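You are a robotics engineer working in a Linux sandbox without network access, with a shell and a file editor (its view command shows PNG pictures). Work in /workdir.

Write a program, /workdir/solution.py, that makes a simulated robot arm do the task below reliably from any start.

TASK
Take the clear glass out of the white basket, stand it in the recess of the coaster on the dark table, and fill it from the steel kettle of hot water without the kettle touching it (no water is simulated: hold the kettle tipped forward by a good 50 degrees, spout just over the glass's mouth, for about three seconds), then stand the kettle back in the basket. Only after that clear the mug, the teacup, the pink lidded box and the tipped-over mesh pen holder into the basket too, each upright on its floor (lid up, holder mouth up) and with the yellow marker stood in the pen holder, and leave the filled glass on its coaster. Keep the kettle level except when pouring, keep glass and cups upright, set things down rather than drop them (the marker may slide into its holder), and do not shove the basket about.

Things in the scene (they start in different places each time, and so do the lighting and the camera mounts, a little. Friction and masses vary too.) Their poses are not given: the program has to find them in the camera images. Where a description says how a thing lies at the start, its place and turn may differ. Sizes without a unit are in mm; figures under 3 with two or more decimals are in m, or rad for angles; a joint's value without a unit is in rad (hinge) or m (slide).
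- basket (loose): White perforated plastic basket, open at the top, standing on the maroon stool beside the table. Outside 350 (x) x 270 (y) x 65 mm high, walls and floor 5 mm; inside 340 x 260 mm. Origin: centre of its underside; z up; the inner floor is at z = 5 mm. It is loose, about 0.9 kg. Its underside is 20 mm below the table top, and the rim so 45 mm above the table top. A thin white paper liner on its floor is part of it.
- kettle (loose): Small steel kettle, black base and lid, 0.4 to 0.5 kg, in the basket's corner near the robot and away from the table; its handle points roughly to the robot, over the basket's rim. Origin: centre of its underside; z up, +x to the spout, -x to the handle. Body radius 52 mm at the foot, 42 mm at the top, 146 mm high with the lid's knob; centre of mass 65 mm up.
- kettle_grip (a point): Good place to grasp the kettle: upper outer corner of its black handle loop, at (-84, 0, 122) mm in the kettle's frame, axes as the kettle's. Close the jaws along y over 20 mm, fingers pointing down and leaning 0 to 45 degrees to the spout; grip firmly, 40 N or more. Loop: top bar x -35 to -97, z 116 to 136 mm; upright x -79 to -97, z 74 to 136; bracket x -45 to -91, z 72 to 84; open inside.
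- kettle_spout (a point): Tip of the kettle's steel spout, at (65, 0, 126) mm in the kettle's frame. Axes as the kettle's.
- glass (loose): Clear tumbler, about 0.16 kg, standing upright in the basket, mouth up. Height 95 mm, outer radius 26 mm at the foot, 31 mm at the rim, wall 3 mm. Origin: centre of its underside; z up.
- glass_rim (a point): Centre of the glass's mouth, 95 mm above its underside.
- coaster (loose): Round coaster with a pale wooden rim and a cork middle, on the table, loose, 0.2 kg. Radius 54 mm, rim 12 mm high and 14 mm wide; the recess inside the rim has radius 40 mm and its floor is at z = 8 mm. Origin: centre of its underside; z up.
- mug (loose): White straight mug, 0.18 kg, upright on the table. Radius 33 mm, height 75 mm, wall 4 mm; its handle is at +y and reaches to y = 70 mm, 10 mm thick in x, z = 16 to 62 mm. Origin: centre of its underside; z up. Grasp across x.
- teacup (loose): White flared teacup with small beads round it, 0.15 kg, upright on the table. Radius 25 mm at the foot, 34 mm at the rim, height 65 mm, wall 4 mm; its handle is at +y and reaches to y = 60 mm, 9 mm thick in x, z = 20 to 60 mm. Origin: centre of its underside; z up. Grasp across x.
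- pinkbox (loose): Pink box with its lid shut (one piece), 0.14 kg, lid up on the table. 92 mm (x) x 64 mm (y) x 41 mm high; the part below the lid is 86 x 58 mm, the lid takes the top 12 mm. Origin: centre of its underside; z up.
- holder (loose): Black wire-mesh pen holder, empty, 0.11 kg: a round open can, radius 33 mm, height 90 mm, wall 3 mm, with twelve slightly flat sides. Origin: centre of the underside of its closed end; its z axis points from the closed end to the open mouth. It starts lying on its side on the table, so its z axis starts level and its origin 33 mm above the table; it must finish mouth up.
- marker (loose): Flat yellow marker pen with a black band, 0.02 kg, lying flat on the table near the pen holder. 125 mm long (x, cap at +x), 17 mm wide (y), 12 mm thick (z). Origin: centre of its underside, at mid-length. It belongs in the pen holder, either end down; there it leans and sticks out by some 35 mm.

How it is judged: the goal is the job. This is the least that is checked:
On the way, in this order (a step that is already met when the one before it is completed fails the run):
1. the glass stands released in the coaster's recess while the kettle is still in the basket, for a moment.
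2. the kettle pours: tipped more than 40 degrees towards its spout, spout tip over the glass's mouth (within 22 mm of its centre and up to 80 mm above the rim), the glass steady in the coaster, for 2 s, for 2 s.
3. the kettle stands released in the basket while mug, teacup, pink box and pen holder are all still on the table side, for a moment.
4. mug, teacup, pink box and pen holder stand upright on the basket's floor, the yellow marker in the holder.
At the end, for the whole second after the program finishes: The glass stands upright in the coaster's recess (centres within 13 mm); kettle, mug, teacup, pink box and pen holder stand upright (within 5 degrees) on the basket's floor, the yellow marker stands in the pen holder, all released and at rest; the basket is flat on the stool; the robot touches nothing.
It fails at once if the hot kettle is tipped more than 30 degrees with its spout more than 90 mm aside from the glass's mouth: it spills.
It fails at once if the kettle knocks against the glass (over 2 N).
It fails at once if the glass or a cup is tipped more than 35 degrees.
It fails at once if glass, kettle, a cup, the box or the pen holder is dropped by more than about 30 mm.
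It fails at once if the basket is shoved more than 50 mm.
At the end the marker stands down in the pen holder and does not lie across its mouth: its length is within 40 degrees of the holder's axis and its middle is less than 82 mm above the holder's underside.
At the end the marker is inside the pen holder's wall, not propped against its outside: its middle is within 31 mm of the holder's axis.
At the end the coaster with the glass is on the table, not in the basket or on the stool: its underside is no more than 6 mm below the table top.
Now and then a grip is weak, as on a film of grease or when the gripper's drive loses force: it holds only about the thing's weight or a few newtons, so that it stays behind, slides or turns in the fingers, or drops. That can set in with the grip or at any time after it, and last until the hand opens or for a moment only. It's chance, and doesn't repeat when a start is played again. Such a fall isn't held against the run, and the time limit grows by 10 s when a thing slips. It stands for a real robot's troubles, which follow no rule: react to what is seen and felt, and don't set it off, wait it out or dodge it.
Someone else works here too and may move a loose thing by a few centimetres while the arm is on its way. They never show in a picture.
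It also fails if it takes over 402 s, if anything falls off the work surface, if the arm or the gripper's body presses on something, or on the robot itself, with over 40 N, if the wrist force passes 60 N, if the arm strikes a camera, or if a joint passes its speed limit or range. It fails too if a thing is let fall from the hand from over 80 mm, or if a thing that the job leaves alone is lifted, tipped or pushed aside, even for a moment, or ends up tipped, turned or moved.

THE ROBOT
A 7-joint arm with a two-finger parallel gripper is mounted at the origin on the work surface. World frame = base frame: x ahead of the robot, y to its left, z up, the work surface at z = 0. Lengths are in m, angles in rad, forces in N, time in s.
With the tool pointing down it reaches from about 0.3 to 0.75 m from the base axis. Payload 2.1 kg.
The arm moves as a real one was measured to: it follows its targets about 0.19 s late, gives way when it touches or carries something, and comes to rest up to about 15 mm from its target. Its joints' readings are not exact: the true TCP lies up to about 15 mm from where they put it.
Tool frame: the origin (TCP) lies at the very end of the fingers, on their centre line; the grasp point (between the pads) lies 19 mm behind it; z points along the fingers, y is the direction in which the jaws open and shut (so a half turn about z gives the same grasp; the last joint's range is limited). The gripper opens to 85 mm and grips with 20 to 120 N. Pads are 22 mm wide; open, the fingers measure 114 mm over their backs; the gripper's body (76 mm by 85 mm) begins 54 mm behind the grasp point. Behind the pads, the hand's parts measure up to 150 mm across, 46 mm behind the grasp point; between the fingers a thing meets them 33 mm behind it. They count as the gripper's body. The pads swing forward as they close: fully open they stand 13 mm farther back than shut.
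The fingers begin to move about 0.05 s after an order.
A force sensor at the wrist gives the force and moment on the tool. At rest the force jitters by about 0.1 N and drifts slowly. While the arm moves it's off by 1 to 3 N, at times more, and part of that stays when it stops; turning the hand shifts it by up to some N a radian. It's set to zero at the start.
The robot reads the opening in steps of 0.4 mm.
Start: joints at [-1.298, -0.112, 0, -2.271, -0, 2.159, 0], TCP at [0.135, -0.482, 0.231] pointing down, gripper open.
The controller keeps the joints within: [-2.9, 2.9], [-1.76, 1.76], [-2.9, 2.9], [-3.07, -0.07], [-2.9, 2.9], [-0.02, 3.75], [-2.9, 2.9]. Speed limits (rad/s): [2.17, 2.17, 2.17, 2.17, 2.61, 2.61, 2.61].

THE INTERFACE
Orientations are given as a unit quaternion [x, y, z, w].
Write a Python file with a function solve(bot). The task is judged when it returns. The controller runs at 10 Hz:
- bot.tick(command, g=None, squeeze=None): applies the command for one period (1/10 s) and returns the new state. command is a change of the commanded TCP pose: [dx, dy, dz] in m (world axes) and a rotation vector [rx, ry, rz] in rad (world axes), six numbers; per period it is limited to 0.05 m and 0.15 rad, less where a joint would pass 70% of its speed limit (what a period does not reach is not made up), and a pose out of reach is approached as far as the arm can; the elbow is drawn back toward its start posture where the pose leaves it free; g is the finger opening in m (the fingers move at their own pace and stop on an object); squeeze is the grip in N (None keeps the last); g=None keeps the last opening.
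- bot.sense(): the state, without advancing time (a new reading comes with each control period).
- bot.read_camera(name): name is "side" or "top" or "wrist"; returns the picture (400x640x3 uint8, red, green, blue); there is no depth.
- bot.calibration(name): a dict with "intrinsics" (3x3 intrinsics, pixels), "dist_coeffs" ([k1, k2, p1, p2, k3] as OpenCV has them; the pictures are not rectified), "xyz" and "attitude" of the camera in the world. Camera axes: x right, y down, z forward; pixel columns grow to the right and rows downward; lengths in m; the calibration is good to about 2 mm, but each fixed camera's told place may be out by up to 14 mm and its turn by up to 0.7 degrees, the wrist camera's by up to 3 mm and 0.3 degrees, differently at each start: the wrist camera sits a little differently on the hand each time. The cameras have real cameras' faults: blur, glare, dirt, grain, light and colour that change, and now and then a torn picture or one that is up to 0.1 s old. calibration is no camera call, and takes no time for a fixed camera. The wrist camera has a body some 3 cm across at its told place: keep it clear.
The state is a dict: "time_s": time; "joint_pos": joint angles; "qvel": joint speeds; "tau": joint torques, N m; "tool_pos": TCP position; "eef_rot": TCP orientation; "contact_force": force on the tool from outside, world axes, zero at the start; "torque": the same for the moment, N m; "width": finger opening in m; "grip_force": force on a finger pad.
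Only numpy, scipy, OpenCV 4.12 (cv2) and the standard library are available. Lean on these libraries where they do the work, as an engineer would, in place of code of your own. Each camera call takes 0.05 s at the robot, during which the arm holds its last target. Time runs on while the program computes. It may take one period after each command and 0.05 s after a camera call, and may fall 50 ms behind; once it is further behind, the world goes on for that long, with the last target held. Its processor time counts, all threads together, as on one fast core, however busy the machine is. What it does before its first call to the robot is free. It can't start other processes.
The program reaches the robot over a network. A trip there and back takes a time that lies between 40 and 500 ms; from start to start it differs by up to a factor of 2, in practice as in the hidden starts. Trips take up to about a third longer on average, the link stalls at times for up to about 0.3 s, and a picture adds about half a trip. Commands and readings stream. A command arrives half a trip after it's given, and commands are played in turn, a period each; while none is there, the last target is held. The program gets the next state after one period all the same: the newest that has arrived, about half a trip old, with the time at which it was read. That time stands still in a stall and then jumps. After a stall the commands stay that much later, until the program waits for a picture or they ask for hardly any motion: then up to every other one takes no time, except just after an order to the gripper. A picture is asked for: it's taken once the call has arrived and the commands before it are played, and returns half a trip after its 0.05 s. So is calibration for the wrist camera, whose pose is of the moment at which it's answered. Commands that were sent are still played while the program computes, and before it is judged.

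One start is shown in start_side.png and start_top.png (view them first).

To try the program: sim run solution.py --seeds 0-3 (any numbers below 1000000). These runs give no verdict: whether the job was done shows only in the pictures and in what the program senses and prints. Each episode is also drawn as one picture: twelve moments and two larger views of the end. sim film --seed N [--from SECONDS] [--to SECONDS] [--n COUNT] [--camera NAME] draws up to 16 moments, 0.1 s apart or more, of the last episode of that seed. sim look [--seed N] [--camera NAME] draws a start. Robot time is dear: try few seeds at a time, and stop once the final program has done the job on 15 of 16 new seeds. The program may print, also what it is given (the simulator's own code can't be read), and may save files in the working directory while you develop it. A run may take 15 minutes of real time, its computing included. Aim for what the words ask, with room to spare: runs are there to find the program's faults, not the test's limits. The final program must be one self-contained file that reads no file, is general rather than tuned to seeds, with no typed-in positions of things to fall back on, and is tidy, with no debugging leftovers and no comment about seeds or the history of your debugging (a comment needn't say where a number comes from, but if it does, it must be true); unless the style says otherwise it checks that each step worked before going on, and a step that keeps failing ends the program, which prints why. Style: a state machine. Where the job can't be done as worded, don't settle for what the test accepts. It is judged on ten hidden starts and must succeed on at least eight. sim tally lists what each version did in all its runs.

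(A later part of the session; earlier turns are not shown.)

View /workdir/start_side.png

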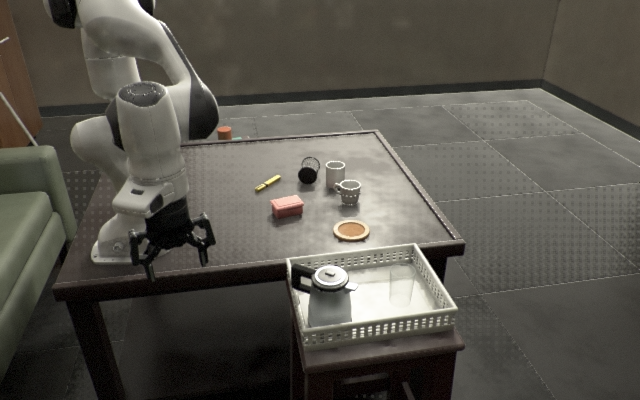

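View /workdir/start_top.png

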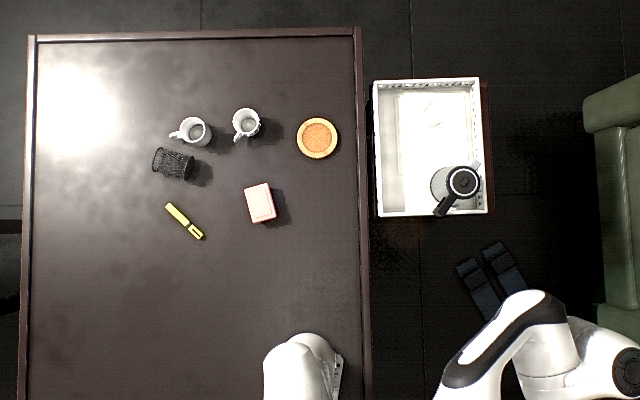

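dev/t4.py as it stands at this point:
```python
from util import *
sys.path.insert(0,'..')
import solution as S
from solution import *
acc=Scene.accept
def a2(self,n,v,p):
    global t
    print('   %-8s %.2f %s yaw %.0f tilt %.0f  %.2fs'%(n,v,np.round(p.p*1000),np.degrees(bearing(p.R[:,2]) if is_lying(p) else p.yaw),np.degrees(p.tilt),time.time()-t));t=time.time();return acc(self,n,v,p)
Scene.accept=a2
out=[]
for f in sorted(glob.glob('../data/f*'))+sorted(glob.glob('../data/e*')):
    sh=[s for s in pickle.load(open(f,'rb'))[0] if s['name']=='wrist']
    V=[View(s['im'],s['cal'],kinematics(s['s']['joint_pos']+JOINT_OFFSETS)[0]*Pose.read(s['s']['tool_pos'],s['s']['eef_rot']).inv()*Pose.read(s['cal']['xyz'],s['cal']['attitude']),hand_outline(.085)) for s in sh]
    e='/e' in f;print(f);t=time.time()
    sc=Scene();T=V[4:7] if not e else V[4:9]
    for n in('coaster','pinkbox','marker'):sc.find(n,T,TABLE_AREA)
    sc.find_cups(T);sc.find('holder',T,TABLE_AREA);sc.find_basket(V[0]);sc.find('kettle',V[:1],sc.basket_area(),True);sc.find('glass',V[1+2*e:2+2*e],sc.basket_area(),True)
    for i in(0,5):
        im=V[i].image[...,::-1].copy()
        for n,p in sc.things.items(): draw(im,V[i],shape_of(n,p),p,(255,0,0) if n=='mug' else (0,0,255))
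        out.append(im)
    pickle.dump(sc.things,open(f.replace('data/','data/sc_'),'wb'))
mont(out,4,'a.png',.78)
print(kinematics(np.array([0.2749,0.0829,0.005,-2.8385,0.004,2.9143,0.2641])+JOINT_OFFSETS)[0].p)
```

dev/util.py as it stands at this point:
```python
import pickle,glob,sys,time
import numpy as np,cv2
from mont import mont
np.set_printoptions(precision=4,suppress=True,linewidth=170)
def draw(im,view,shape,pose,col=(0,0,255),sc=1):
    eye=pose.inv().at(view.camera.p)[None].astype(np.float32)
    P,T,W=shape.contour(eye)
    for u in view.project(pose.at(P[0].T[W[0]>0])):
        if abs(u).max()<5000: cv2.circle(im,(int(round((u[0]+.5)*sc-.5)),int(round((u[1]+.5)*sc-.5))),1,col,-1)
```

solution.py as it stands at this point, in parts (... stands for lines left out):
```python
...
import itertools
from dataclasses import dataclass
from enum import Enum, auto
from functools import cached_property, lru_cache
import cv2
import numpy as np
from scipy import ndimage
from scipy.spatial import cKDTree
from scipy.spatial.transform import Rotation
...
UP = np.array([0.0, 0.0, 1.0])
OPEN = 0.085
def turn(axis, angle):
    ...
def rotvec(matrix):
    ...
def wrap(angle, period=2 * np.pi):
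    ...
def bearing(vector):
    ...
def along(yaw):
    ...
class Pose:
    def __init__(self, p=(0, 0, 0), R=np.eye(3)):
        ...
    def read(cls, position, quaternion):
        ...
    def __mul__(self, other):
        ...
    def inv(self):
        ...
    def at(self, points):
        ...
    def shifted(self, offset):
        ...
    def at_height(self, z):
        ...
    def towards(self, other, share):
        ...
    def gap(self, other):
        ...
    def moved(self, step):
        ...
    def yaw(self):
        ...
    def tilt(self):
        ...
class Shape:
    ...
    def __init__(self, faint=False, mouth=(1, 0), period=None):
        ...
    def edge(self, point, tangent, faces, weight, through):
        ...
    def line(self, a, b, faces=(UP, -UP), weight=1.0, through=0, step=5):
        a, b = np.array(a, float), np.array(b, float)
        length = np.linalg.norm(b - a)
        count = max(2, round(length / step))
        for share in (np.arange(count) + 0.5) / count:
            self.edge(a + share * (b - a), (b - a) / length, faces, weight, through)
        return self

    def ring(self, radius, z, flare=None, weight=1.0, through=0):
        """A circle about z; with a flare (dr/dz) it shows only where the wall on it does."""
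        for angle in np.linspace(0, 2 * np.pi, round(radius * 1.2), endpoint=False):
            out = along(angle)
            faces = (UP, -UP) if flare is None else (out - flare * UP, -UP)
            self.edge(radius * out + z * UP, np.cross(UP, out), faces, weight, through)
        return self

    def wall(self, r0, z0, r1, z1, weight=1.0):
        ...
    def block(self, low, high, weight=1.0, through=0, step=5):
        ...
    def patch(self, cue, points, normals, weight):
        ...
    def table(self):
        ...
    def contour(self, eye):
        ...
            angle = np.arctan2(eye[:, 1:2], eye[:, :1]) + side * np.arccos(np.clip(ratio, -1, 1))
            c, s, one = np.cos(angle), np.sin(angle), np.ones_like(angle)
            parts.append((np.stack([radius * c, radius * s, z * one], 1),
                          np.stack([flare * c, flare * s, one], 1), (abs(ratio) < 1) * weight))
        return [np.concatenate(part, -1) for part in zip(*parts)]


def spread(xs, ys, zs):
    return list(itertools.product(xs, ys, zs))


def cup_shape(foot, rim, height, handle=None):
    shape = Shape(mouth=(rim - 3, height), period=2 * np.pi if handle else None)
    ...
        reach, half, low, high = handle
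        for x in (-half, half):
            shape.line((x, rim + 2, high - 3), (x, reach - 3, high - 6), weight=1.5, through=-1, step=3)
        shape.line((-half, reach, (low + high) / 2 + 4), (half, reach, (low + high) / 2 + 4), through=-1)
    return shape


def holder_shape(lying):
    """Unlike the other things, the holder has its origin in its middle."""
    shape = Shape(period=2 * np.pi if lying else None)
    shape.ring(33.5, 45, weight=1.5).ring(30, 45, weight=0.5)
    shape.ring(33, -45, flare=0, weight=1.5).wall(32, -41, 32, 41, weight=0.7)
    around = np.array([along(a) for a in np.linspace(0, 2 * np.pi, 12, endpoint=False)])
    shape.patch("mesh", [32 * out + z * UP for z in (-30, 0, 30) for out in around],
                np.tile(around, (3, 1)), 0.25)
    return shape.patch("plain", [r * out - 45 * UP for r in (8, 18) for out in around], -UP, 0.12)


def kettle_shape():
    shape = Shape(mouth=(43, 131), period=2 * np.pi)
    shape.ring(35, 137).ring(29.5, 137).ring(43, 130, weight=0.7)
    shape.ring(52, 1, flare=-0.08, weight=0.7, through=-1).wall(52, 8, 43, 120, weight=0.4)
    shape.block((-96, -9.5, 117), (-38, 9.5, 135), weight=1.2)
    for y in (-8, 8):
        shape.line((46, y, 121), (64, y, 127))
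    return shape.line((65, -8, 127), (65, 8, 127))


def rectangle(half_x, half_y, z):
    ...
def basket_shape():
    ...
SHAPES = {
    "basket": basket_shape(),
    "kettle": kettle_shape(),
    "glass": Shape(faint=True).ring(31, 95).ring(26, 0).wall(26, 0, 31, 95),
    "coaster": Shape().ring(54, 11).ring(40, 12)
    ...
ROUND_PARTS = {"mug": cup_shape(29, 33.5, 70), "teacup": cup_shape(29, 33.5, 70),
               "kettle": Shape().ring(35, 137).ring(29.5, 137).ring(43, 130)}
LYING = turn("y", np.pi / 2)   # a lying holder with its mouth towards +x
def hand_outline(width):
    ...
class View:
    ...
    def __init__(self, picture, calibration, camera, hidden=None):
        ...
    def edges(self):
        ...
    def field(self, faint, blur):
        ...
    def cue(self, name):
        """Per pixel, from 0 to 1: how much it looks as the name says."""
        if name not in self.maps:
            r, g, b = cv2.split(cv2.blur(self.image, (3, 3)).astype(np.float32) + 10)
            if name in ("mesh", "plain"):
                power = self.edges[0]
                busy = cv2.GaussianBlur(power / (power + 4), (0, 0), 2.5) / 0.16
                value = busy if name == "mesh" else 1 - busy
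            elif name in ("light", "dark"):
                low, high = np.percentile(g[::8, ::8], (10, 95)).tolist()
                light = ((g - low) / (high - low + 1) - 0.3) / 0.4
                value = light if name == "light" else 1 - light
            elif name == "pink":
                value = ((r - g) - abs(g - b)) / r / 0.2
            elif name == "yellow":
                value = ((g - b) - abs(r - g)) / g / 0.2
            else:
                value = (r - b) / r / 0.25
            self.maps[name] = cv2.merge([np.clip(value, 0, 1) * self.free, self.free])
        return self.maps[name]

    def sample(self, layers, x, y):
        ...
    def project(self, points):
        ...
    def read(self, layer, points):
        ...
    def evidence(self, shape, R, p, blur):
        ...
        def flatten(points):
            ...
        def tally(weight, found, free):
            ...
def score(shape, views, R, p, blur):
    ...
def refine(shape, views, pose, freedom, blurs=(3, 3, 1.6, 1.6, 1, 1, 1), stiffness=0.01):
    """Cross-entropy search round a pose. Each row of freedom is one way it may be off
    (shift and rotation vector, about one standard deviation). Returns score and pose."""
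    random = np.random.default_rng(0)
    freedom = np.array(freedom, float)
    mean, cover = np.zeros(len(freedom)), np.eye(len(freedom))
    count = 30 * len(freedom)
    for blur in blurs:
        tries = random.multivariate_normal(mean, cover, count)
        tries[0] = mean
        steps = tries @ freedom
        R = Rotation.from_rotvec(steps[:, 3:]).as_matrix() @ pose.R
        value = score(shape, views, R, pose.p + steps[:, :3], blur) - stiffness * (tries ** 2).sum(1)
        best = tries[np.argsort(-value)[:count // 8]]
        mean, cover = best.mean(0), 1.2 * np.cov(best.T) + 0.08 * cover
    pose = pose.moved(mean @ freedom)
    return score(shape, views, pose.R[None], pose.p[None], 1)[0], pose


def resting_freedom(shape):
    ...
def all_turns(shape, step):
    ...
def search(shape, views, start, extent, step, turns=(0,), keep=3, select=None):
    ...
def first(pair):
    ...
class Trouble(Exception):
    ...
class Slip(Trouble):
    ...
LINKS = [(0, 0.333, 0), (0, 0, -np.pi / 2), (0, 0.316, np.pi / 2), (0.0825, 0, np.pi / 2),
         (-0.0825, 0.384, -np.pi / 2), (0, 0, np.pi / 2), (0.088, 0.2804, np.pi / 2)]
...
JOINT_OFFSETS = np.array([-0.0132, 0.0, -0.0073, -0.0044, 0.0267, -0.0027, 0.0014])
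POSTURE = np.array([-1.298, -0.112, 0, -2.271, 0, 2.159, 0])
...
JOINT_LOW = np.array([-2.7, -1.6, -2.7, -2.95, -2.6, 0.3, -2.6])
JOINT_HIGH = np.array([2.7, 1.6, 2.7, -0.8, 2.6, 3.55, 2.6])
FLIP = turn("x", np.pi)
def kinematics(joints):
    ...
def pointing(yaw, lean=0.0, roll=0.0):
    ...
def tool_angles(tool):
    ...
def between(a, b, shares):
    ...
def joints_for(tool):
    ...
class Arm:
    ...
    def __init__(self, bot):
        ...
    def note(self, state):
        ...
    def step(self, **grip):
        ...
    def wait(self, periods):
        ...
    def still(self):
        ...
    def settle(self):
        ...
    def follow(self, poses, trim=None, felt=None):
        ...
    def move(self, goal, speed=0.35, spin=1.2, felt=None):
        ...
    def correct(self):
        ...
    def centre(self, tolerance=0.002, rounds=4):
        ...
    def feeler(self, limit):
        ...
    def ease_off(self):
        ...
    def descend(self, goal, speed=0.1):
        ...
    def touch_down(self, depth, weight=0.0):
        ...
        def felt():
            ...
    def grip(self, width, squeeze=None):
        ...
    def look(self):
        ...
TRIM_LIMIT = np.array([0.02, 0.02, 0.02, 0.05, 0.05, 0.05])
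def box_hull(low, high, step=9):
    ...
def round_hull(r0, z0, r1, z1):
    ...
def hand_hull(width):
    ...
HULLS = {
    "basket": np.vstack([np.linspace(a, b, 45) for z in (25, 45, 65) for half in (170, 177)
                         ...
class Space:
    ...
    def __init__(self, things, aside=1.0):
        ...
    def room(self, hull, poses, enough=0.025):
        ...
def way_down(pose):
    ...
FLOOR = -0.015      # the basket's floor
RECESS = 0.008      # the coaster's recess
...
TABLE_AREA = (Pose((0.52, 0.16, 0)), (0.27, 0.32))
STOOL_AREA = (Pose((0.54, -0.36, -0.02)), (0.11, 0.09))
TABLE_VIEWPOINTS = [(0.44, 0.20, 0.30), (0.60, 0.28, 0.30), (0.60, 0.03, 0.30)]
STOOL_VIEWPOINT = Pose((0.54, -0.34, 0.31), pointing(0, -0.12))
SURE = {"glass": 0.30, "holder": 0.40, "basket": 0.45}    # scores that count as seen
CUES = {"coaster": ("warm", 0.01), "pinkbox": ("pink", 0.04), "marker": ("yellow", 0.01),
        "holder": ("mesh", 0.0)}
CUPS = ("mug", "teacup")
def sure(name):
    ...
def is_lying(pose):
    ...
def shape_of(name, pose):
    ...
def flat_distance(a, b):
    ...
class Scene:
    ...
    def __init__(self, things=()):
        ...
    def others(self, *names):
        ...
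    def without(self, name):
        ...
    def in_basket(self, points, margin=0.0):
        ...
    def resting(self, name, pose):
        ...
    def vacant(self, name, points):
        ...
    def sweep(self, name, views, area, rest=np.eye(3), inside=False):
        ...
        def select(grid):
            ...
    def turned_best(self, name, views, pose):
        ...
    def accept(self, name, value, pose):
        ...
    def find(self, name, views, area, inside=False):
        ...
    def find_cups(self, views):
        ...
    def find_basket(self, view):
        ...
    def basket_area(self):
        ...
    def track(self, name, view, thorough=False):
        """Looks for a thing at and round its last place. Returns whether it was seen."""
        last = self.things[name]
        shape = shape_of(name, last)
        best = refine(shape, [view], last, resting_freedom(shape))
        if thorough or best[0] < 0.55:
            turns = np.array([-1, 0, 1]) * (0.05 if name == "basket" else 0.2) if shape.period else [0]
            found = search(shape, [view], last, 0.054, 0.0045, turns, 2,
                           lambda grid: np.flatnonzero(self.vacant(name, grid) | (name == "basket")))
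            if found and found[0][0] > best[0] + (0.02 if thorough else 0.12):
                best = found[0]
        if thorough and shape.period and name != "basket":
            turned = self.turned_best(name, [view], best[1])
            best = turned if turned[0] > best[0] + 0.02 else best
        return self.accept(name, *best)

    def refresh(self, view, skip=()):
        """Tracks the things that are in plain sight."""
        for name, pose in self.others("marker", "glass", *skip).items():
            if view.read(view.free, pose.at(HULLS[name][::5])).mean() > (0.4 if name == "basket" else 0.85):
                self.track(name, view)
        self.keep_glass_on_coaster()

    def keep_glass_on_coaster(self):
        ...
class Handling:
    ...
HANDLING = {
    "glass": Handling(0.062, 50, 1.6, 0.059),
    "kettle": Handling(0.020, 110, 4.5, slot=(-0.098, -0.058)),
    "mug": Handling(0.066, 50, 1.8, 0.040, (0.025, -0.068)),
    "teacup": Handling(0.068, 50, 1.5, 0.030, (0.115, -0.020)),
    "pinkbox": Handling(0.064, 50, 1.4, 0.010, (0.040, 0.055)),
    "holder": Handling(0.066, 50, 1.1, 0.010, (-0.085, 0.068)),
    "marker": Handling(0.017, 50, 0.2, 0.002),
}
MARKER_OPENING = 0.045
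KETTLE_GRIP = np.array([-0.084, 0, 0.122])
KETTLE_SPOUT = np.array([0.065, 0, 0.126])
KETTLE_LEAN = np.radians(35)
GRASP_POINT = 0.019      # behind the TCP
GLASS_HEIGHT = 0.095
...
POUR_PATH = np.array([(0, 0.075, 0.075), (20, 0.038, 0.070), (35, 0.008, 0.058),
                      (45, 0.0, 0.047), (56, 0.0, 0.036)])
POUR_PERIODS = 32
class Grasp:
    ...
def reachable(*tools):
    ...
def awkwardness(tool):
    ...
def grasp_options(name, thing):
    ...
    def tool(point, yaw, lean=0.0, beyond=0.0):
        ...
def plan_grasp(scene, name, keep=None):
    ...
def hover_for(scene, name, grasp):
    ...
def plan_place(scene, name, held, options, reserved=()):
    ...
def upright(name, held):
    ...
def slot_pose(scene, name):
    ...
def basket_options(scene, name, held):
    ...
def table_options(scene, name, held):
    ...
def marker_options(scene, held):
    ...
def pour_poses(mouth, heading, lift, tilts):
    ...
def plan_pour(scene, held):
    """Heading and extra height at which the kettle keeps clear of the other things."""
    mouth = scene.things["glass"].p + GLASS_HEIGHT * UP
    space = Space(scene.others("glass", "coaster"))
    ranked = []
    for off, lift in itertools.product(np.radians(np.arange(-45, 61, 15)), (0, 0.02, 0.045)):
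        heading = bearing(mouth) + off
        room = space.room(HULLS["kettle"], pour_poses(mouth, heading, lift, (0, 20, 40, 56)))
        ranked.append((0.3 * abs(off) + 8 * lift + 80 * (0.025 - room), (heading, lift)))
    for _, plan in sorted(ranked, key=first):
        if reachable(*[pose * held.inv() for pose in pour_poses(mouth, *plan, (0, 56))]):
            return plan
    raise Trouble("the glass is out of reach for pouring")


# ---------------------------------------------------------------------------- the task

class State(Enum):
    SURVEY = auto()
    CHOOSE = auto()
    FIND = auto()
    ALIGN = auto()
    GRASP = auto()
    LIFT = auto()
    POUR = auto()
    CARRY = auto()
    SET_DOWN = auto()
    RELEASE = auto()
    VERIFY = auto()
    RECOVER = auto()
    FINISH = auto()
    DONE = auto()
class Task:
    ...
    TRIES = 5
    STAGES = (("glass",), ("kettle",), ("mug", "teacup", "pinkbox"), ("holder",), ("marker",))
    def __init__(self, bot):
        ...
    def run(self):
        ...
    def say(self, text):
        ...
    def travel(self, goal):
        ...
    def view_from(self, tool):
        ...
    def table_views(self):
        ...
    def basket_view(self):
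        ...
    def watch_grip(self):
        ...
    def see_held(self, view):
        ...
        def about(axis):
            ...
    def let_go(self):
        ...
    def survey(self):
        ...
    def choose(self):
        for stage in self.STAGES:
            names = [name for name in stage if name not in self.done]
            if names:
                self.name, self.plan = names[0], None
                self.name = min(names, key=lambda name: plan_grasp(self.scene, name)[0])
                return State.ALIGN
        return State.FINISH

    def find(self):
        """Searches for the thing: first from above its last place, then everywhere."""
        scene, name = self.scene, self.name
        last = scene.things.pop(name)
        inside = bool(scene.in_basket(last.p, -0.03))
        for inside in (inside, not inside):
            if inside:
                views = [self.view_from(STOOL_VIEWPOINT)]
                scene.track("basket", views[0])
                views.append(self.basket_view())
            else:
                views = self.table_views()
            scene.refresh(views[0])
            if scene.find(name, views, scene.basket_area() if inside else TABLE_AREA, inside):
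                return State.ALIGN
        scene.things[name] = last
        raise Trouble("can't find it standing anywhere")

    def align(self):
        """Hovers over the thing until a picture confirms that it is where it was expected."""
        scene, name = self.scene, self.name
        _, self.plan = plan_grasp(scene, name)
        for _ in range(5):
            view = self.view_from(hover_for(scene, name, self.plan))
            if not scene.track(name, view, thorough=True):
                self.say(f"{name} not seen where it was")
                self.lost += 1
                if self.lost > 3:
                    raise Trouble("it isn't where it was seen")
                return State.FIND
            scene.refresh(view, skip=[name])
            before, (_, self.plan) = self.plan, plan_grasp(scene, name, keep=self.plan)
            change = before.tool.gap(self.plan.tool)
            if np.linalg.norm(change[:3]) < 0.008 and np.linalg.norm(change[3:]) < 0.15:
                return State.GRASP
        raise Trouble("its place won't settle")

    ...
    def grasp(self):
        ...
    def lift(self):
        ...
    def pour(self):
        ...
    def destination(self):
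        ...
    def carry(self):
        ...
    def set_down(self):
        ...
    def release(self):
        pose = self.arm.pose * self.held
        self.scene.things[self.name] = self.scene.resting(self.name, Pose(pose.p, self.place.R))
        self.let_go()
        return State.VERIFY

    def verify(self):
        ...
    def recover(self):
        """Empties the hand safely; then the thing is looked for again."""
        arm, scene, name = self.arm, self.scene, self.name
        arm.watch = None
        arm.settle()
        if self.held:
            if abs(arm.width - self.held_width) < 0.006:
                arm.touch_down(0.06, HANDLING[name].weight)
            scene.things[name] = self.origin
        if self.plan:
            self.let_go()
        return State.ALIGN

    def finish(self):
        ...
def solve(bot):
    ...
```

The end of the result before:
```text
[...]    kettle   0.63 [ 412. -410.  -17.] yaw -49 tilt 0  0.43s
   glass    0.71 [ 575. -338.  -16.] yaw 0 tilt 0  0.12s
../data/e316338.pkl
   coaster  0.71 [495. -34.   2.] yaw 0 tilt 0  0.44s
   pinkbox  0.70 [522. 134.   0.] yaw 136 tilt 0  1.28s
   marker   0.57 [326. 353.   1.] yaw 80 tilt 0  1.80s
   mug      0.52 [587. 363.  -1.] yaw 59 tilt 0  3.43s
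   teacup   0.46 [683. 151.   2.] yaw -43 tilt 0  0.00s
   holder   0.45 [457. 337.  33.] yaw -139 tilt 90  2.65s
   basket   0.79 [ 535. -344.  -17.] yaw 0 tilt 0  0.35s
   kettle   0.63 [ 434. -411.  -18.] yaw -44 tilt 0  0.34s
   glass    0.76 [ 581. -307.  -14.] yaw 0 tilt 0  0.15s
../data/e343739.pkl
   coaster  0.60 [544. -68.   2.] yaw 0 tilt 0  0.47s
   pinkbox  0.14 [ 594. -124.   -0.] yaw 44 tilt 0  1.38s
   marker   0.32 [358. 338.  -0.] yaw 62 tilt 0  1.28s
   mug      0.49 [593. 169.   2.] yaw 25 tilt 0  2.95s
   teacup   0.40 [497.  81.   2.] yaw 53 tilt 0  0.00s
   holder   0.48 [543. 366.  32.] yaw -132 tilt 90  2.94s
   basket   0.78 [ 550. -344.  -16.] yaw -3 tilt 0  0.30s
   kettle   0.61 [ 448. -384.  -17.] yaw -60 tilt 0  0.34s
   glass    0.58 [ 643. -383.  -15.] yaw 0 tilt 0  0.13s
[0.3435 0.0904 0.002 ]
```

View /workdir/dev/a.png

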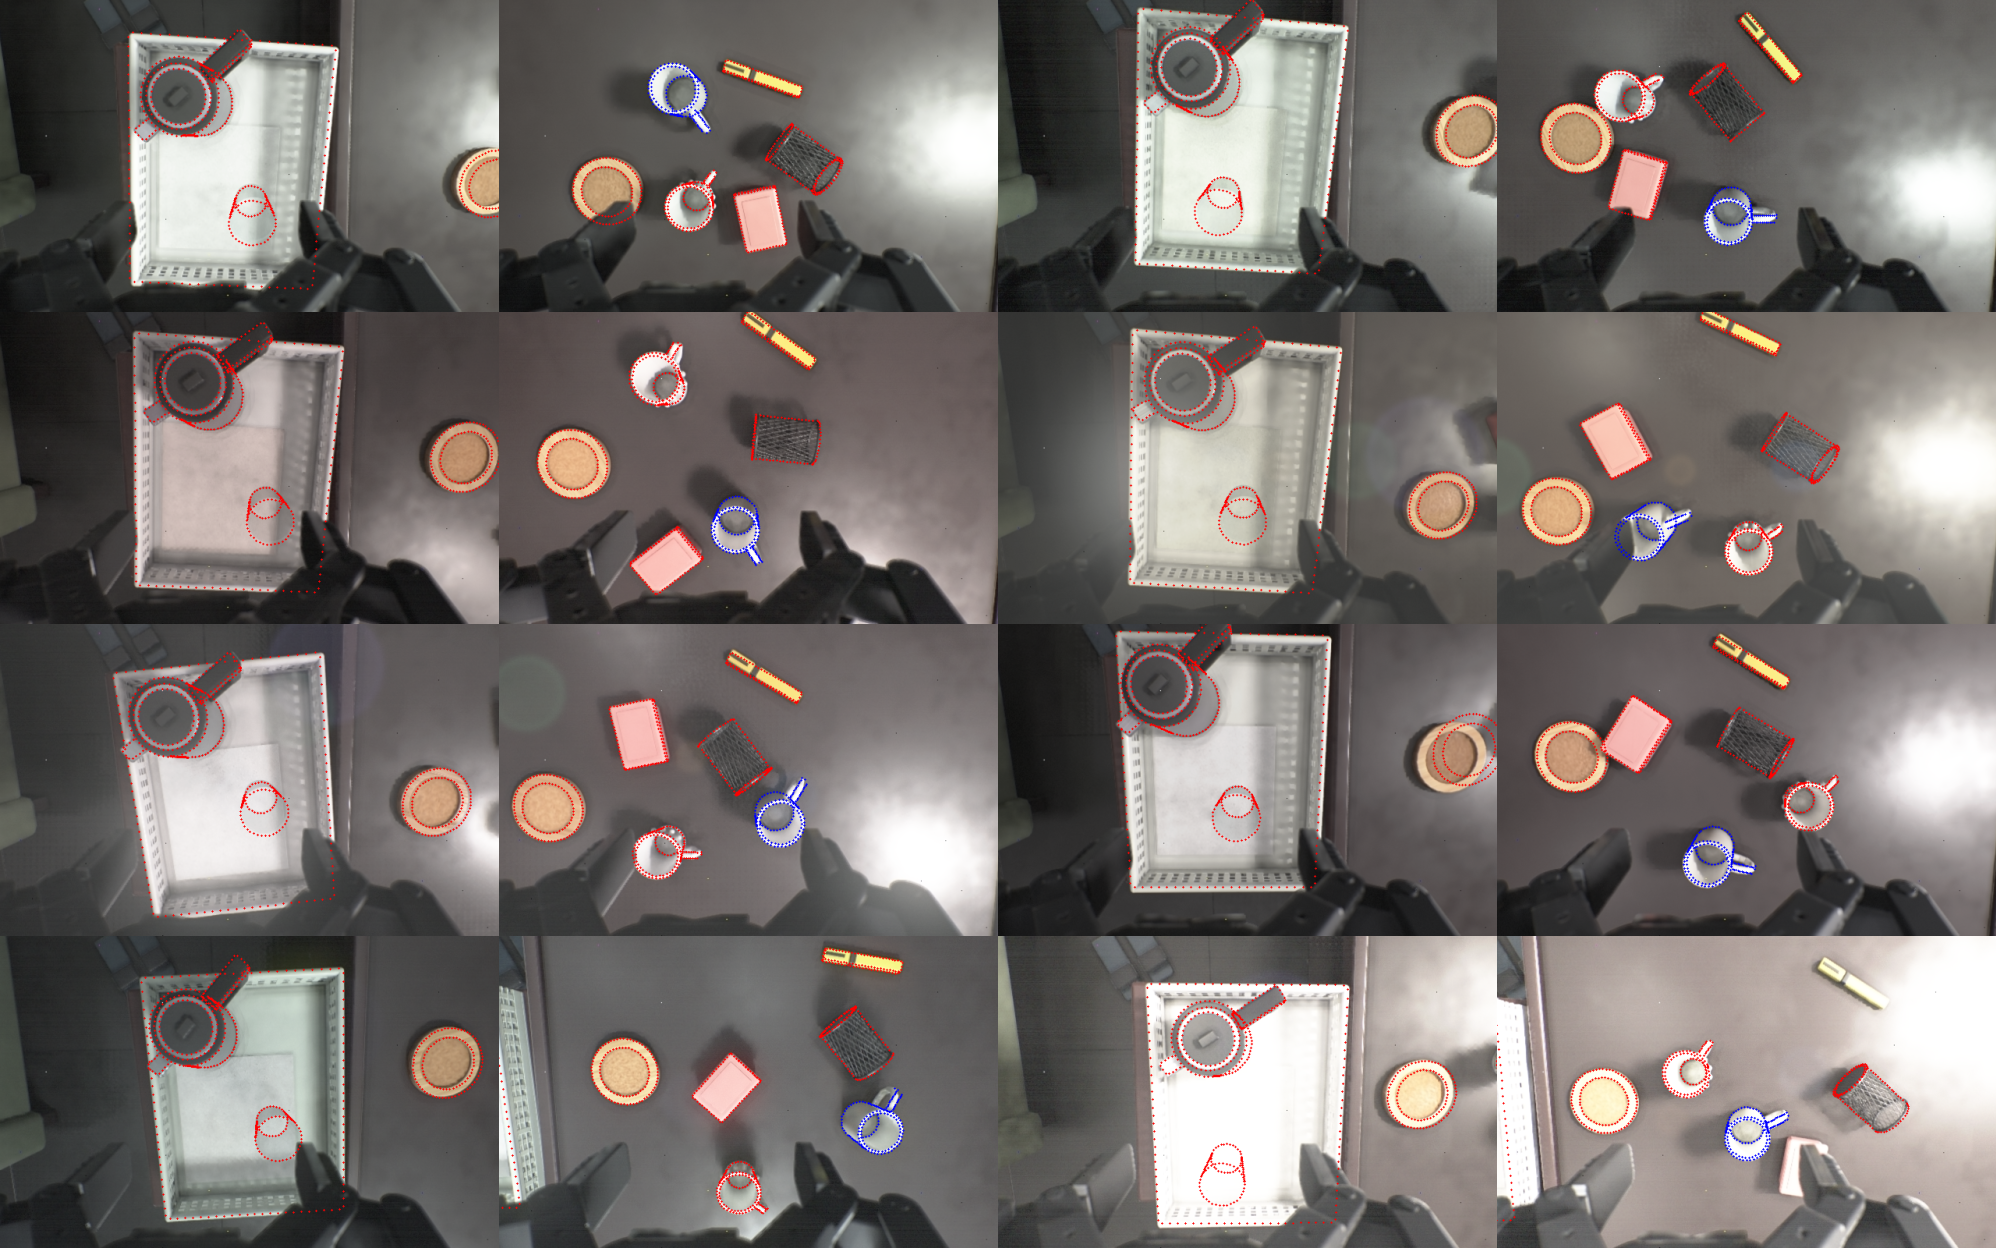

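```bash
cd /workdir/dev; python3 - <<'E'
def sub(f,*prs):
    s=open(f).read()
    for a,b in zip(prs[::2],prs[1::2]):
        assert a in s,a
        s=s.replace(a,b)
    open(f,'w').write(s)
s=open('vision.py').read()
a=s.index("def holder_shape");b=s.index("def kettle_shape")
s=s[:a]+'''def holder_shape(lying):
    """Unlike the other things, the holder has its origin in its middle. Lying, it is matched
    without regard to which end is which."""
    shape = Shape(period=np.pi if lying else None).wall(32, -41, 32, 41, weight=0.7)
    for z in (-45, 45):
        shape.ring(33.5, z, flare=0, weight=1.5, cap=np.sign(z))
    if not lying:
        shape.ring(30, 45)
    return shape.patch("mesh", [32 * out + z * UP for z in (-25, 0, 25) for out in SPOKES],
                       np.tile(SPOKES, (3, 1)), 0.2)


'''+s[b:]
open('vision.py','w').write(s)
sub('vision.py','weight=1.0, through=0):\n        """A circle about z; with a flare (dr/dz) it shows only where the wall on it does."""','weight=1.0, through=0, cap=-1):\n        """A circle about z. With a flare (dr/dz) it shows only where the wall on it does, or\n        the end face, which looks up (cap = 1) or down."""',
'(out - flare * UP, -UP)','(out - flare * UP, cap * UP)',
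'def spread(','SPOKES = np.array([along(angle) for angle in np.linspace(0, 2 * np.pi, 12, endpoint=False)])\n\n\ndef spread(',
'''            if name in ("mesh", "plain"):
                power = self.edges[0]
                busy = cv2.GaussianBlur(power / (power + 4), (0, 0), 2.5) / 0.16
                value = busy if name == "mesh" else 1 - busy
''','''            if name == "mesh":
                power = self.edges[0]
                value = cv2.GaussianBlur(power / (power + 4), (0, 0), 2.5) / 0.16
''',
'''((r - g) - abs(g - b)) / r / 0.2
''','''np.maximum(((r - g) - abs(g - b)) / r / 0.2, burnt)
''',
'''((g - b) - abs(r - g)) / g / 0.2
''','''np.maximum(((g - b) - abs(r - g)) / g / 0.2, burnt)
''',
'''            if name == "mesh":''','''            burnt = np.float32(0.4) * (r > 260)   # overexposed: the colour can't be told
            if name == "mesh":''',
'return score(shape, views, pose.R[None], pose.p[None], 1)[0], pose','return score(shape, views, pose.R[None], pose.p[None], 1.6)[0], pose')
sub('robot.py','''    def refresh(''','''    def orient_holder(self, view):
        """Tells the ends of the lying holder apart: the closed one is smooth, while mesh shows
        through the mouth. The view has to be from beyond one end. Returns whether it could."""
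        holder = self.things["holder"]
        if holder.inv().at(view.camera.p)[2] > 0:
            holder = holder * Pose(R=FLIP)
        grey = view.image.astype(np.float32).mean(2)
        detail = abs(cv2.GaussianBlur(grey, (0, 0), 0.8) - cv2.GaussianBlur(grey, (0, 0), 2))
        end = np.vstack([radius * SPOKES for radius in np.arange(0.004, 0.022, 0.002)]) - 0.045 * UP
        wall = [holder.at([0, 0, z]) + 0.03 * UP + x * np.cross(UP, holder.R[:, 2])
                for z in np.arange(-0.03, 0.03, 0.003) for x in np.arange(-0.012, 0.013, 0.003)]
        ratio = view.read(detail, holder.at(end)).mean() / view.read(detail, np.array(wall)).mean()
        self.things["holder"] = holder if ratio < 0.5 else holder * Pose(R=FLIP)
        return abs(ratio - 0.5) > 0.08

    def refresh(''','''and name != "basket":
            turned''','''and name in (*CUPS, "pinkbox"):
            turned''')
sub('task.py','    ALIGN = auto()','    INSPECT = auto()\n    ALIGN = auto()',
'''                self.name = min(names, key=lambda name: plan_grasp(self.scene, name)[0])
                return State.ALIGN''','''                if len(names) > 1:
                    self.name = min(names, key=lambda name: plan_grasp(self.scene, name)[0])
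                return State.INSPECT''',
'''TABLE_AREA, inside):
                return State.ALIGN''','''TABLE_AREA, inside):
                return State.INSPECT''',
'''            self.let_go()
        return State.ALIGN''','''            self.let_go()
        return State.INSPECT''',
'''    def align(self):''','''    def inspect(self):
        """A lying holder is looked at from beyond one end, to see which is the mouth."""
        scene = self.scene
        thing = scene.things[self.name]
        if self.name != "holder" or not is_lying(thing):
            return State.ALIGN
        yaw = bearing(thing.p) + wrap(bearing(thing.R[:, 2]) - bearing(thing.p), np.pi)
        view = self.view_from(Pose(thing.p - 0.07 * along(yaw), pointing(yaw, 0.3)).at_height(0.12))
        if not scene.track("holder", view, thorough=True):
            return State.FIND
        if not scene.orient_holder(view):
            raise Trouble("can't tell its ends apart")
        return State.ALIGN

    def align(self):''')
E
cat > sub.py <<'E'
def sub(f,*prs):
    s=open(f).read()
    for a,b in zip(prs[::2],prs[1::2]):
        assert a in s,a
        s=s.replace(a,b)
    open(f,'w').write(s)
E
cat vision.py robot.py task.py > ../solution.py; OMP_NUM_THREADS=1 python3 t4.py | grep -E "data|pink|mark|hold"
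cat > mock.py <<'E'
from util import *
sys.path.insert(0,'..')
import solution as S
from solution import *
class Bot:
    def __init__(s): s.q=POSTURE.copy();s.T=kinematics(s.q)[0];s.t=0;s.w=.085;s.worst=0;s.err=0
    def sense(s):
        P=kinematics(s.q)[0]
        return dict(time_s=s.t,joint_pos=s.q.copy(),qvel=np.zeros(7),tool_pos=P.p,eef_rot=Rotation.from_matrix(P.R).as_quat(),contact_force=np.zeros(3),width=s.w,grip_force=50)
    def calibration(s,n): s.t+=.4;return dict(xyz=s.T.p,attitude=[0,0,0,1])
    def tick(s,c,g=None,squeeze=None):
        s.t+=.1;s.T=s.T.moved(c);q0=s.q.copy()
        s.q=s.q
        for i in range(4):
            P,J=kinematics(s.q);pull=.01*(POSTURE-s.q)*np.array([0,1,1,1,1,1,0])
            s.q=s.q+pull+J.T@np.linalg.solve(J@J.T+1e-5*np.eye(6),P.gap(s.T)-J@pull)
        v=(abs(s.q-q0)*10/np.array([2.17]*4+[2.61]*3)).max()
        if v>.68 or abs(c[3:]).max()>.15: print('    FAST',round(s.t,1),v,(s.q-q0)*10)
        if (s.q<JOINT_LOW-.1).any() or (s.q>JOINT_HIGH+.1).any(): print('    LIMIT',round(s.t,1),s.q)
        if g is not None: s.w=g if g>0 else HANDLING[task.name].width
        return s.sense()
def look(a): a.wait(4);a.bot.t+=1.;return None
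Arm.look=look;Scene.track=lambda *a,**k:True;Scene.refresh=lambda *a,**k:None;Task.see_held=lambda *a:(0,0);Scene.orient_holder=lambda*a:True
def td(a,depth,weight=0): a.move(a.goal.shifted(-UP*(.012 if depth>.03 else .011)),.015);a.settle();a.settle();return True
Arm.touch_down=td
def survey(t):
    t.table_views();t.view_from(STOOL_VIEWPOINT);t.scene.things=dict(things);t.basket_view();return State.CHOOSE
Task.survey=survey
for st in('grasp','release'):
    def wrapf(f,st=st):
        def g(t):
            tool=t.plan.tool if st=='grasp' else t.arm.goal
            sp=Space(t.scene.others(t.name));r=sp.room(hand_hull(t.plan.opening),way_down(tool),.05)
            print('   ',st,t.name,t.plan.relay,np.round(tool.p*1000),np.round(np.degrees(tool_angles(tool))),'room %.0f'%(r*1000), (np.round(t.scene.things['basket'].inv().at(t.place.p)*1000),'%.0f'%(1000*sp.room(HULLS[t.name],[t.place],.05))) if st=='release' else '')
            return f(t)
        return g
    setattr(Task,st,wrapf(getattr(Task,st)))
for f in sorted(glob.glob('../data/sc_*'))[int(sys.argv[1]):int(sys.argv[2])]:
    things=pickle.load(open(f,'rb'));print(f)
    if len(things)<9: continue
    h=things['holder']
    if h.R[1,2]<0: things['holder']=h*Pose(R=FLIP)
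    t0=time.process_time();task=Task(Bot());task.run();print(time.process_time()-t0)
E
OMP_NUM_THREADS=1 python3 mock.py 2 5
```

```text
../data/f319035.pkl
   pinkbox  0.64 [641. 305.  -0.] yaw 11 tilt 0  0.88s
   marker   0.74 [427. 313.  -1.] yaw 70 tilt 0  1.07s
   holder   0.68 [551. 372.  31.] yaw 54 tilt 90  0.75s
../data/f323091.pkl
   pinkbox  0.70 [585. 124.  -2.] yaw 162 tilt 0  1.06s
   marker   0.75 [381. 328.  -1.] yaw 42 tilt 0  0.90s
   holder   0.64 [466. 262.  32.] yaw 39 tilt 90  0.80s
../data/f330445.pkl
   pinkbox  0.65 [686. 159.   0.] yaw 127 tilt 0  0.82s
   marker   0.77 [352. 338.  -1.] yaw 55 tilt 0  0.70s
   holder   0.72 [503. 342.  33.] yaw 84 tilt 90  1.15s
../data/f334781.pkl
   pinkbox  0.74 [502.  97.  -3.] yaw 26 tilt 0  0.88s
   marker   0.66 [339. 283.   1.] yaw 65 tilt 0  0.74s
   holder   0.64 [516. 368.  32.] yaw 57 tilt 90  0.76s
../data/f335923.pkl
   pinkbox  0.83 [475. 130.  -0.] yaw 10 tilt 0  0.88s
   marker   0.72 [390. 316.  -0.] yaw 60 tilt 0  0.76s
   holder   0.55 [510. 268.  33.] yaw 36 tilt 90  0.76s
../data/f346880.pkl
   pinkbox  0.86 [475. 128.   0.] yaw 145 tilt 0  0.87s
   marker   0.67 [367. 300.  -0.] yaw 60 tilt 0  0.73s
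   holder   0.71 [489. 302.  32.] yaw 59 tilt 90  0.78s
../data/e316338.pkl
   pinkbox  0.81 [522. 134.   0.] yaw 136 tilt 0  1.48s
   marker   0.62 [326. 353.   1.] yaw 80 tilt 0  1.28s
   holder   0.56 [457. 337.  32.] yaw 41 tilt 90  1.44s
../data/e343739.pkl
   pinkbox  0.29 [659. 260.   0.] yaw 169 tilt 0  1.82s
   marker   0.44 [358. 338.  -0.] yaw 62 tilt 0  1.22s
   holder   0.63 [543. 366.  32.] yaw 49 tilt 90  1.35s
../data/sc_f319035.pkl
    grasp glass False [ 615. -321.   44.] [-28.  -0.  -0.] room 36 
    release glass False [599.  62.  67.] [ 6. -0. -0.] room 50 (array([  7., 419.,  28.]), '5')
  35.6 s  glass is in place
  35.6 s  kettle, ALIGN: the kettle is out of reach
  37.3 s  kettle, ALIGN: the kettle is out of reach
  38.0 s  kettle, ALIGN: the kettle is out of reach
  38.7 s  kettle, ALIGN: the kettle is out of reach
  39.4 s  kettle, ALIGN: the kettle is out of reach
  39.4 s  giving up on the kettle after 5 tries: the kettle is out of reach
0.9257445120000001
../data/sc_f323091.pkl
    grasp glass False [ 598. -363.   44.] [-31.  -0.  -0.] room 50 
    release glass False [514.  23.  67.] [ 3. -0. -0.] room 30 (array([-51., 356.,  28.]), '5')
  35.6 s  glass is in place
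    FAST 38.2 0.7997884993042922 [-1.7355  0.0896  1.0752  0.0201 -1.2529  0.4981  1.2334]
    FAST 38.3 0.9802700016439633 [-2.1272  0.0671  1.5178  0.1155 -1.3678  0.45    1.3756]
    FAST 38.4 1.124904638207096 [-2.441  -0.0195  1.9328  0.1715 -1.2596  0.4223  1.3389]
    FAST 38.5 1.0894582267378012 [-2.3641 -0.166   2.0201  0.125  -0.6927  0.4235  0.8882]
    FAST 38.6 0.7381077871616566 [-1.6017 -0.2403  1.4439  0.0013  0.0914  0.362   0.17  ]
    grasp kettle False [ 376. -322.   91.] [-52.  35.  -0.] room 45 
    FAST 46.0 1.150623851394492 [ 2.3967  0.1286 -2.4969 -0.0126 -0.2913 -0.5782  0.0426]
    FAST 46.1 1.4523142021257973 [ 2.9614 -0.0379 -3.1515  0.0542 -0.7109 -0.7383  0.3466]
    FAST 46.2 1.1059696883904007 [ 2.3097 -0.1407 -2.4     0.0554 -0.3861 -0.6254  0.126 ]
  58.4 s  pour at 56 deg, spout 0 mm aside
    FAST 65.4 0.7926236231494151 [-1.7053  0.1316  1.72    0.0824 -0.3812  0.0294  1.1085]
    FAST 65.5 0.8393400761659926 [-1.8214  0.0284  1.8011  0.0775 -0.4647 -0.0273  1.1276]
    FAST 65.6 0.7874099500375065 [-1.7087 -0.0626  1.6658  0.0776 -0.4931 -0.0675  1.088 ]
    release kettle False [ 391. -324.   91.] [-57.  35.   0.] room 45 (array([-86., -58.,   5.]), '19')
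    FAST 75.6 0.6974332935438288 [ 1.4956  0.2456 -1.5134 -0.0476  0.0654 -0.4612 -0.2384]
    FAST 75.7 0.7778133711010728 [ 1.6573  0.1437 -1.6879 -0.023  -0.007  -0.4668 -0.1634]
    FAST 75.8 0.6852686797880766 [ 1.4556  0.0463 -1.487  -0.002  -0.0436 -0.4006 -0.0991]
  76.5 s  kettle is in place
    FAST 78.2 0.7607128200956336 [ 1.6507  0.1754 -1.4528 -0.0291 -0.0367 -0.1381 -0.5105]
    FAST 78.3 0.9256681208642752 [ 2.0087  0.1445 -1.7334 -0.0143  0.1343 -0.1796 -0.6932]
    FAST 78.4 1.0256553913651658 [ 2.2257  0.0939 -1.8454  0.0066  0.4163 -0.2192 -0.9438]
    FAST 78.5 1.009096325063966 [ 2.1897  0.0484 -1.703   0.0447  0.6999 -0.2592 -1.1766]
    FAST 78.6 0.9018314679409791 [ 1.957   0.0339 -1.3941  0.1059  0.8629 -0.3044 -1.3036]
    FAST 78.7 0.7614033332277247 [ 1.6522  0.0567 -1.0482  0.1826  0.9032 -0.3544 -1.3309]
    grasp mug False [631. 261.  40.] [87. -0. -0.] room 50 
    release mug False [ 554. -397.   25.] [-37.  -0.   0.] room 19 (array([ 37., -56.,   5.]), '35')
 102.0 s  mug is in place
    grasp teacup False [456. 119.  30.] [-61.  -0.  -0.] room 27 
    release teacup False [ 637. -359.   15.] [-17.   0.   0.] room 18 (array([115.,  -8.,   5.]), '22')
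 126.9 s  teacup is in place
    grasp pinkbox False [585. 124.  10.] [-18.  -0.  -0.] room 16 
    release pinkbox False [ 541. -272.   -5.] [-97.   0.   0.] room 31 (array([10., 67.,  5.]), '17')
 151.0 s  pinkbox is in place
    grasp holder False [479. 272.  22.] [ 39. -45.  -0.] room 44 
    release holder False [ 446. -271.   47.] [-97.  45.   0.] room 23 (array([-85.,  68.,  50.]), '30')
 181.7 s  holder is in place
    FAST 184.1 0.6886742830149266 [ 0.4276 -0.1693 -0.0662 -0.1775  1.4131  0.1109 -1.7974]
    FAST 184.2 0.7113095713000979 [ 0.5701 -0.106  -0.115  -0.0632  1.5179 -0.0909 -1.8565]
    FAST 184.3 0.6817664417064501 [ 0.6432 -0.0249 -0.1331  0.0778  1.4606 -0.2919 -1.7794]
    grasp marker False [405. 350.  10.] [ 42. -45.  -0.] room 50 
    release marker False [ 445. -256.   96.] [-60.  45.   0.] room 16 (array([-81.,  63.,  84.]), '3')
 207.8 s  marker is in place
    FAST 209.3 0.7410668970933249 [-0.0921 -0.0128 -0.2335  0.0488  1.3445  0.5381 -1.9342]
    FAST 209.4 1.0995636475573458 [ 0.0867 -0.0337 -0.3052 -0.0446  2.2952  0.4153 -2.8699]
    FAST 209.5 1.4303592960501565 [ 0.567  -0.0661 -0.5162 -0.0643  3.2874  0.0618 -3.7332]
    FAST 209.6 1.4137606311287283 [ 1.0537 -0.0441 -0.7895  0.2052  3.3273 -0.466  -3.6899]
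    FAST 209.7 1.1007222486288983 [ 0.9845  0.0492 -0.7798  0.5798  2.417  -0.9034 -2.8729]
    FAST 209.8 0.8129732106024404 [ 0.575   0.182  -0.5089  0.8338  1.5563 -1.1551 -2.1219]
 211.4 s  done
5.930575282
../data/sc_f330445.pkl
    grasp glass False [ 599. -297.   44.] [-26.  -0.  -0.] room 23 
    release glass False [536.  13.  67.] [ 1. -0. -0.] room 50 (array([-37., 354.,  28.]), '5')
  35.2 s  glass is in place
    FAST 37.5 0.6865660302290357 [-1.4478  0.0209  0.6759 -0.0303 -1.7742  0.4249  1.7919]
    FAST 37.6 0.7556091496231857 [-1.4626  0.0683  0.769   0.129  -1.9469  0.2798  1.9721]
    FAST 37.7 0.7484044389435103 [-1.1812  0.0919  0.6359  0.2375 -1.896   0.1134  1.9533]
    grasp kettle False [ 385. -315.   91.] [-58.  35.  -0.] room 46 
    FAST 45.4 0.737066482053603 [ 0.031  -0.6149 -0.0235 -0.3889  1.9237  0.0463 -1.9009]
  58.5 s  pour at 56 deg, spout 0 mm aside
    FAST 65.4 0.7219238911494222 [-1.5666  0.1993  1.5645  0.0451 -0.5171  0.1153  1.2303]
    FAST 65.5 0.9009971668327474 [-1.9552  0.1097  1.9105  0.0395 -0.6363  0.0432  1.2967]
    FAST 65.6 0.9588463752414821 [-2.0807  0.0054  2.0075  0.0439 -0.6827 -0.0135  1.2858]
    FAST 65.7 0.8816063859032303 [-1.9131 -0.0845  1.8309  0.0571 -0.6403 -0.0551  1.1891]
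    FAST 65.8 0.7291142612217685 [-1.5822 -0.1423  1.5063  0.0717 -0.5398 -0.0828  1.0369]
    release kettle False [ 404. -332.   91.] [-56.  35.   0.] room 45 (array([-86., -58.,   5.]), '19')
    FAST 75.8 0.7375904720288581 [ 1.5844  0.2181 -1.6006 -0.0262  0.0279 -0.4516 -0.1936]
    FAST 75.9 0.6868716939332118 [ 1.4708  0.1119 -1.4905 -0.0042 -0.0185 -0.387  -0.1192]
  76.6 s  kettle is in place
    grasp mug False [627. 268.  40.] [30. -0. -0.] room 22 
    release mug False [ 567. -403.   25.] [-36.   0.  -0.] room 19 (array([ 37., -56.,   5.]), '35')
 101.8 s  mug is in place
    grasp teacup False [419. 165.  30.] [-30.  -0.  -0.] room 50 
    release teacup False [ 650. -363.   15.] [-16.   0.   0.] room 18 (array([115.,  -8.,   5.]), '22')
 127.3 s  teacup is in place
    grasp pinkbox False [686. 159.  10.] [-53.   0.  -0.] room 50 
    release pinkbox False [ 553. -278.   -5.] [-96.  -0.  -0.] room 31 (array([10., 67.,  5.]), '17')
 150.8 s  pinkbox is in place
    grasp holder False [505. 358.  22.] [ 84. -45.  -0.] room 50 
    release holder False [ 457. -278.   47.] [-96.  45.   0.] room 23 (array([-85.,  68.,  50.]), '30')
 182.9 s  holder is in place
    FAST 185.4 0.7031741405232081 [ 0.3835 -0.1639 -0.0321 -0.2389  1.4169  0.1546 -1.8353]
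    FAST 185.5 0.7389543855787067 [ 0.5487 -0.1166 -0.084  -0.1425  1.573  -0.0376 -1.9287]
    FAST 185.6 0.7138591796321027 [ 0.6545 -0.052  -0.1158 -0.012   1.542  -0.2357 -1.8632]
    grasp marker False [371. 365.  10.] [ 55. -45.  -0.] room 50 
    release marker False [ 457. -264.   96.] [-60.  45.   0.] room 16 (array([-82.,  63.,  84.]), '3')
 209.2 s  marker is in place
    FAST 210.7 0.7425084915570753 [-0.0975 -0.0287 -0.2142  0.0292  1.3655  0.5348 -1.9379]
    FAST 210.8 1.1005441767285604 [ 0.0566 -0.0518 -0.2635 -0.0664  2.3151  0.4159 -2.8724]
    FAST 210.9 1.440671623636883 [ 0.4759 -0.0843 -0.4179 -0.0899  3.3338  0.0734 -3.7602]
    FAST 211.0 1.4395148554963129 [ 0.916  -0.0588 -0.6446  0.1795  3.4192 -0.4565 -3.7571]
    FAST 211.1 1.110864420762004 [ 0.8553  0.0379 -0.6556  0.5634  2.4547 -0.9126 -2.8994]
    FAST 211.2 0.8008552453285316 [ 0.4696  0.1649 -0.4212  0.8175  1.5163 -1.1721 -2.0902]
 212.8 s  done
5.746377574
```

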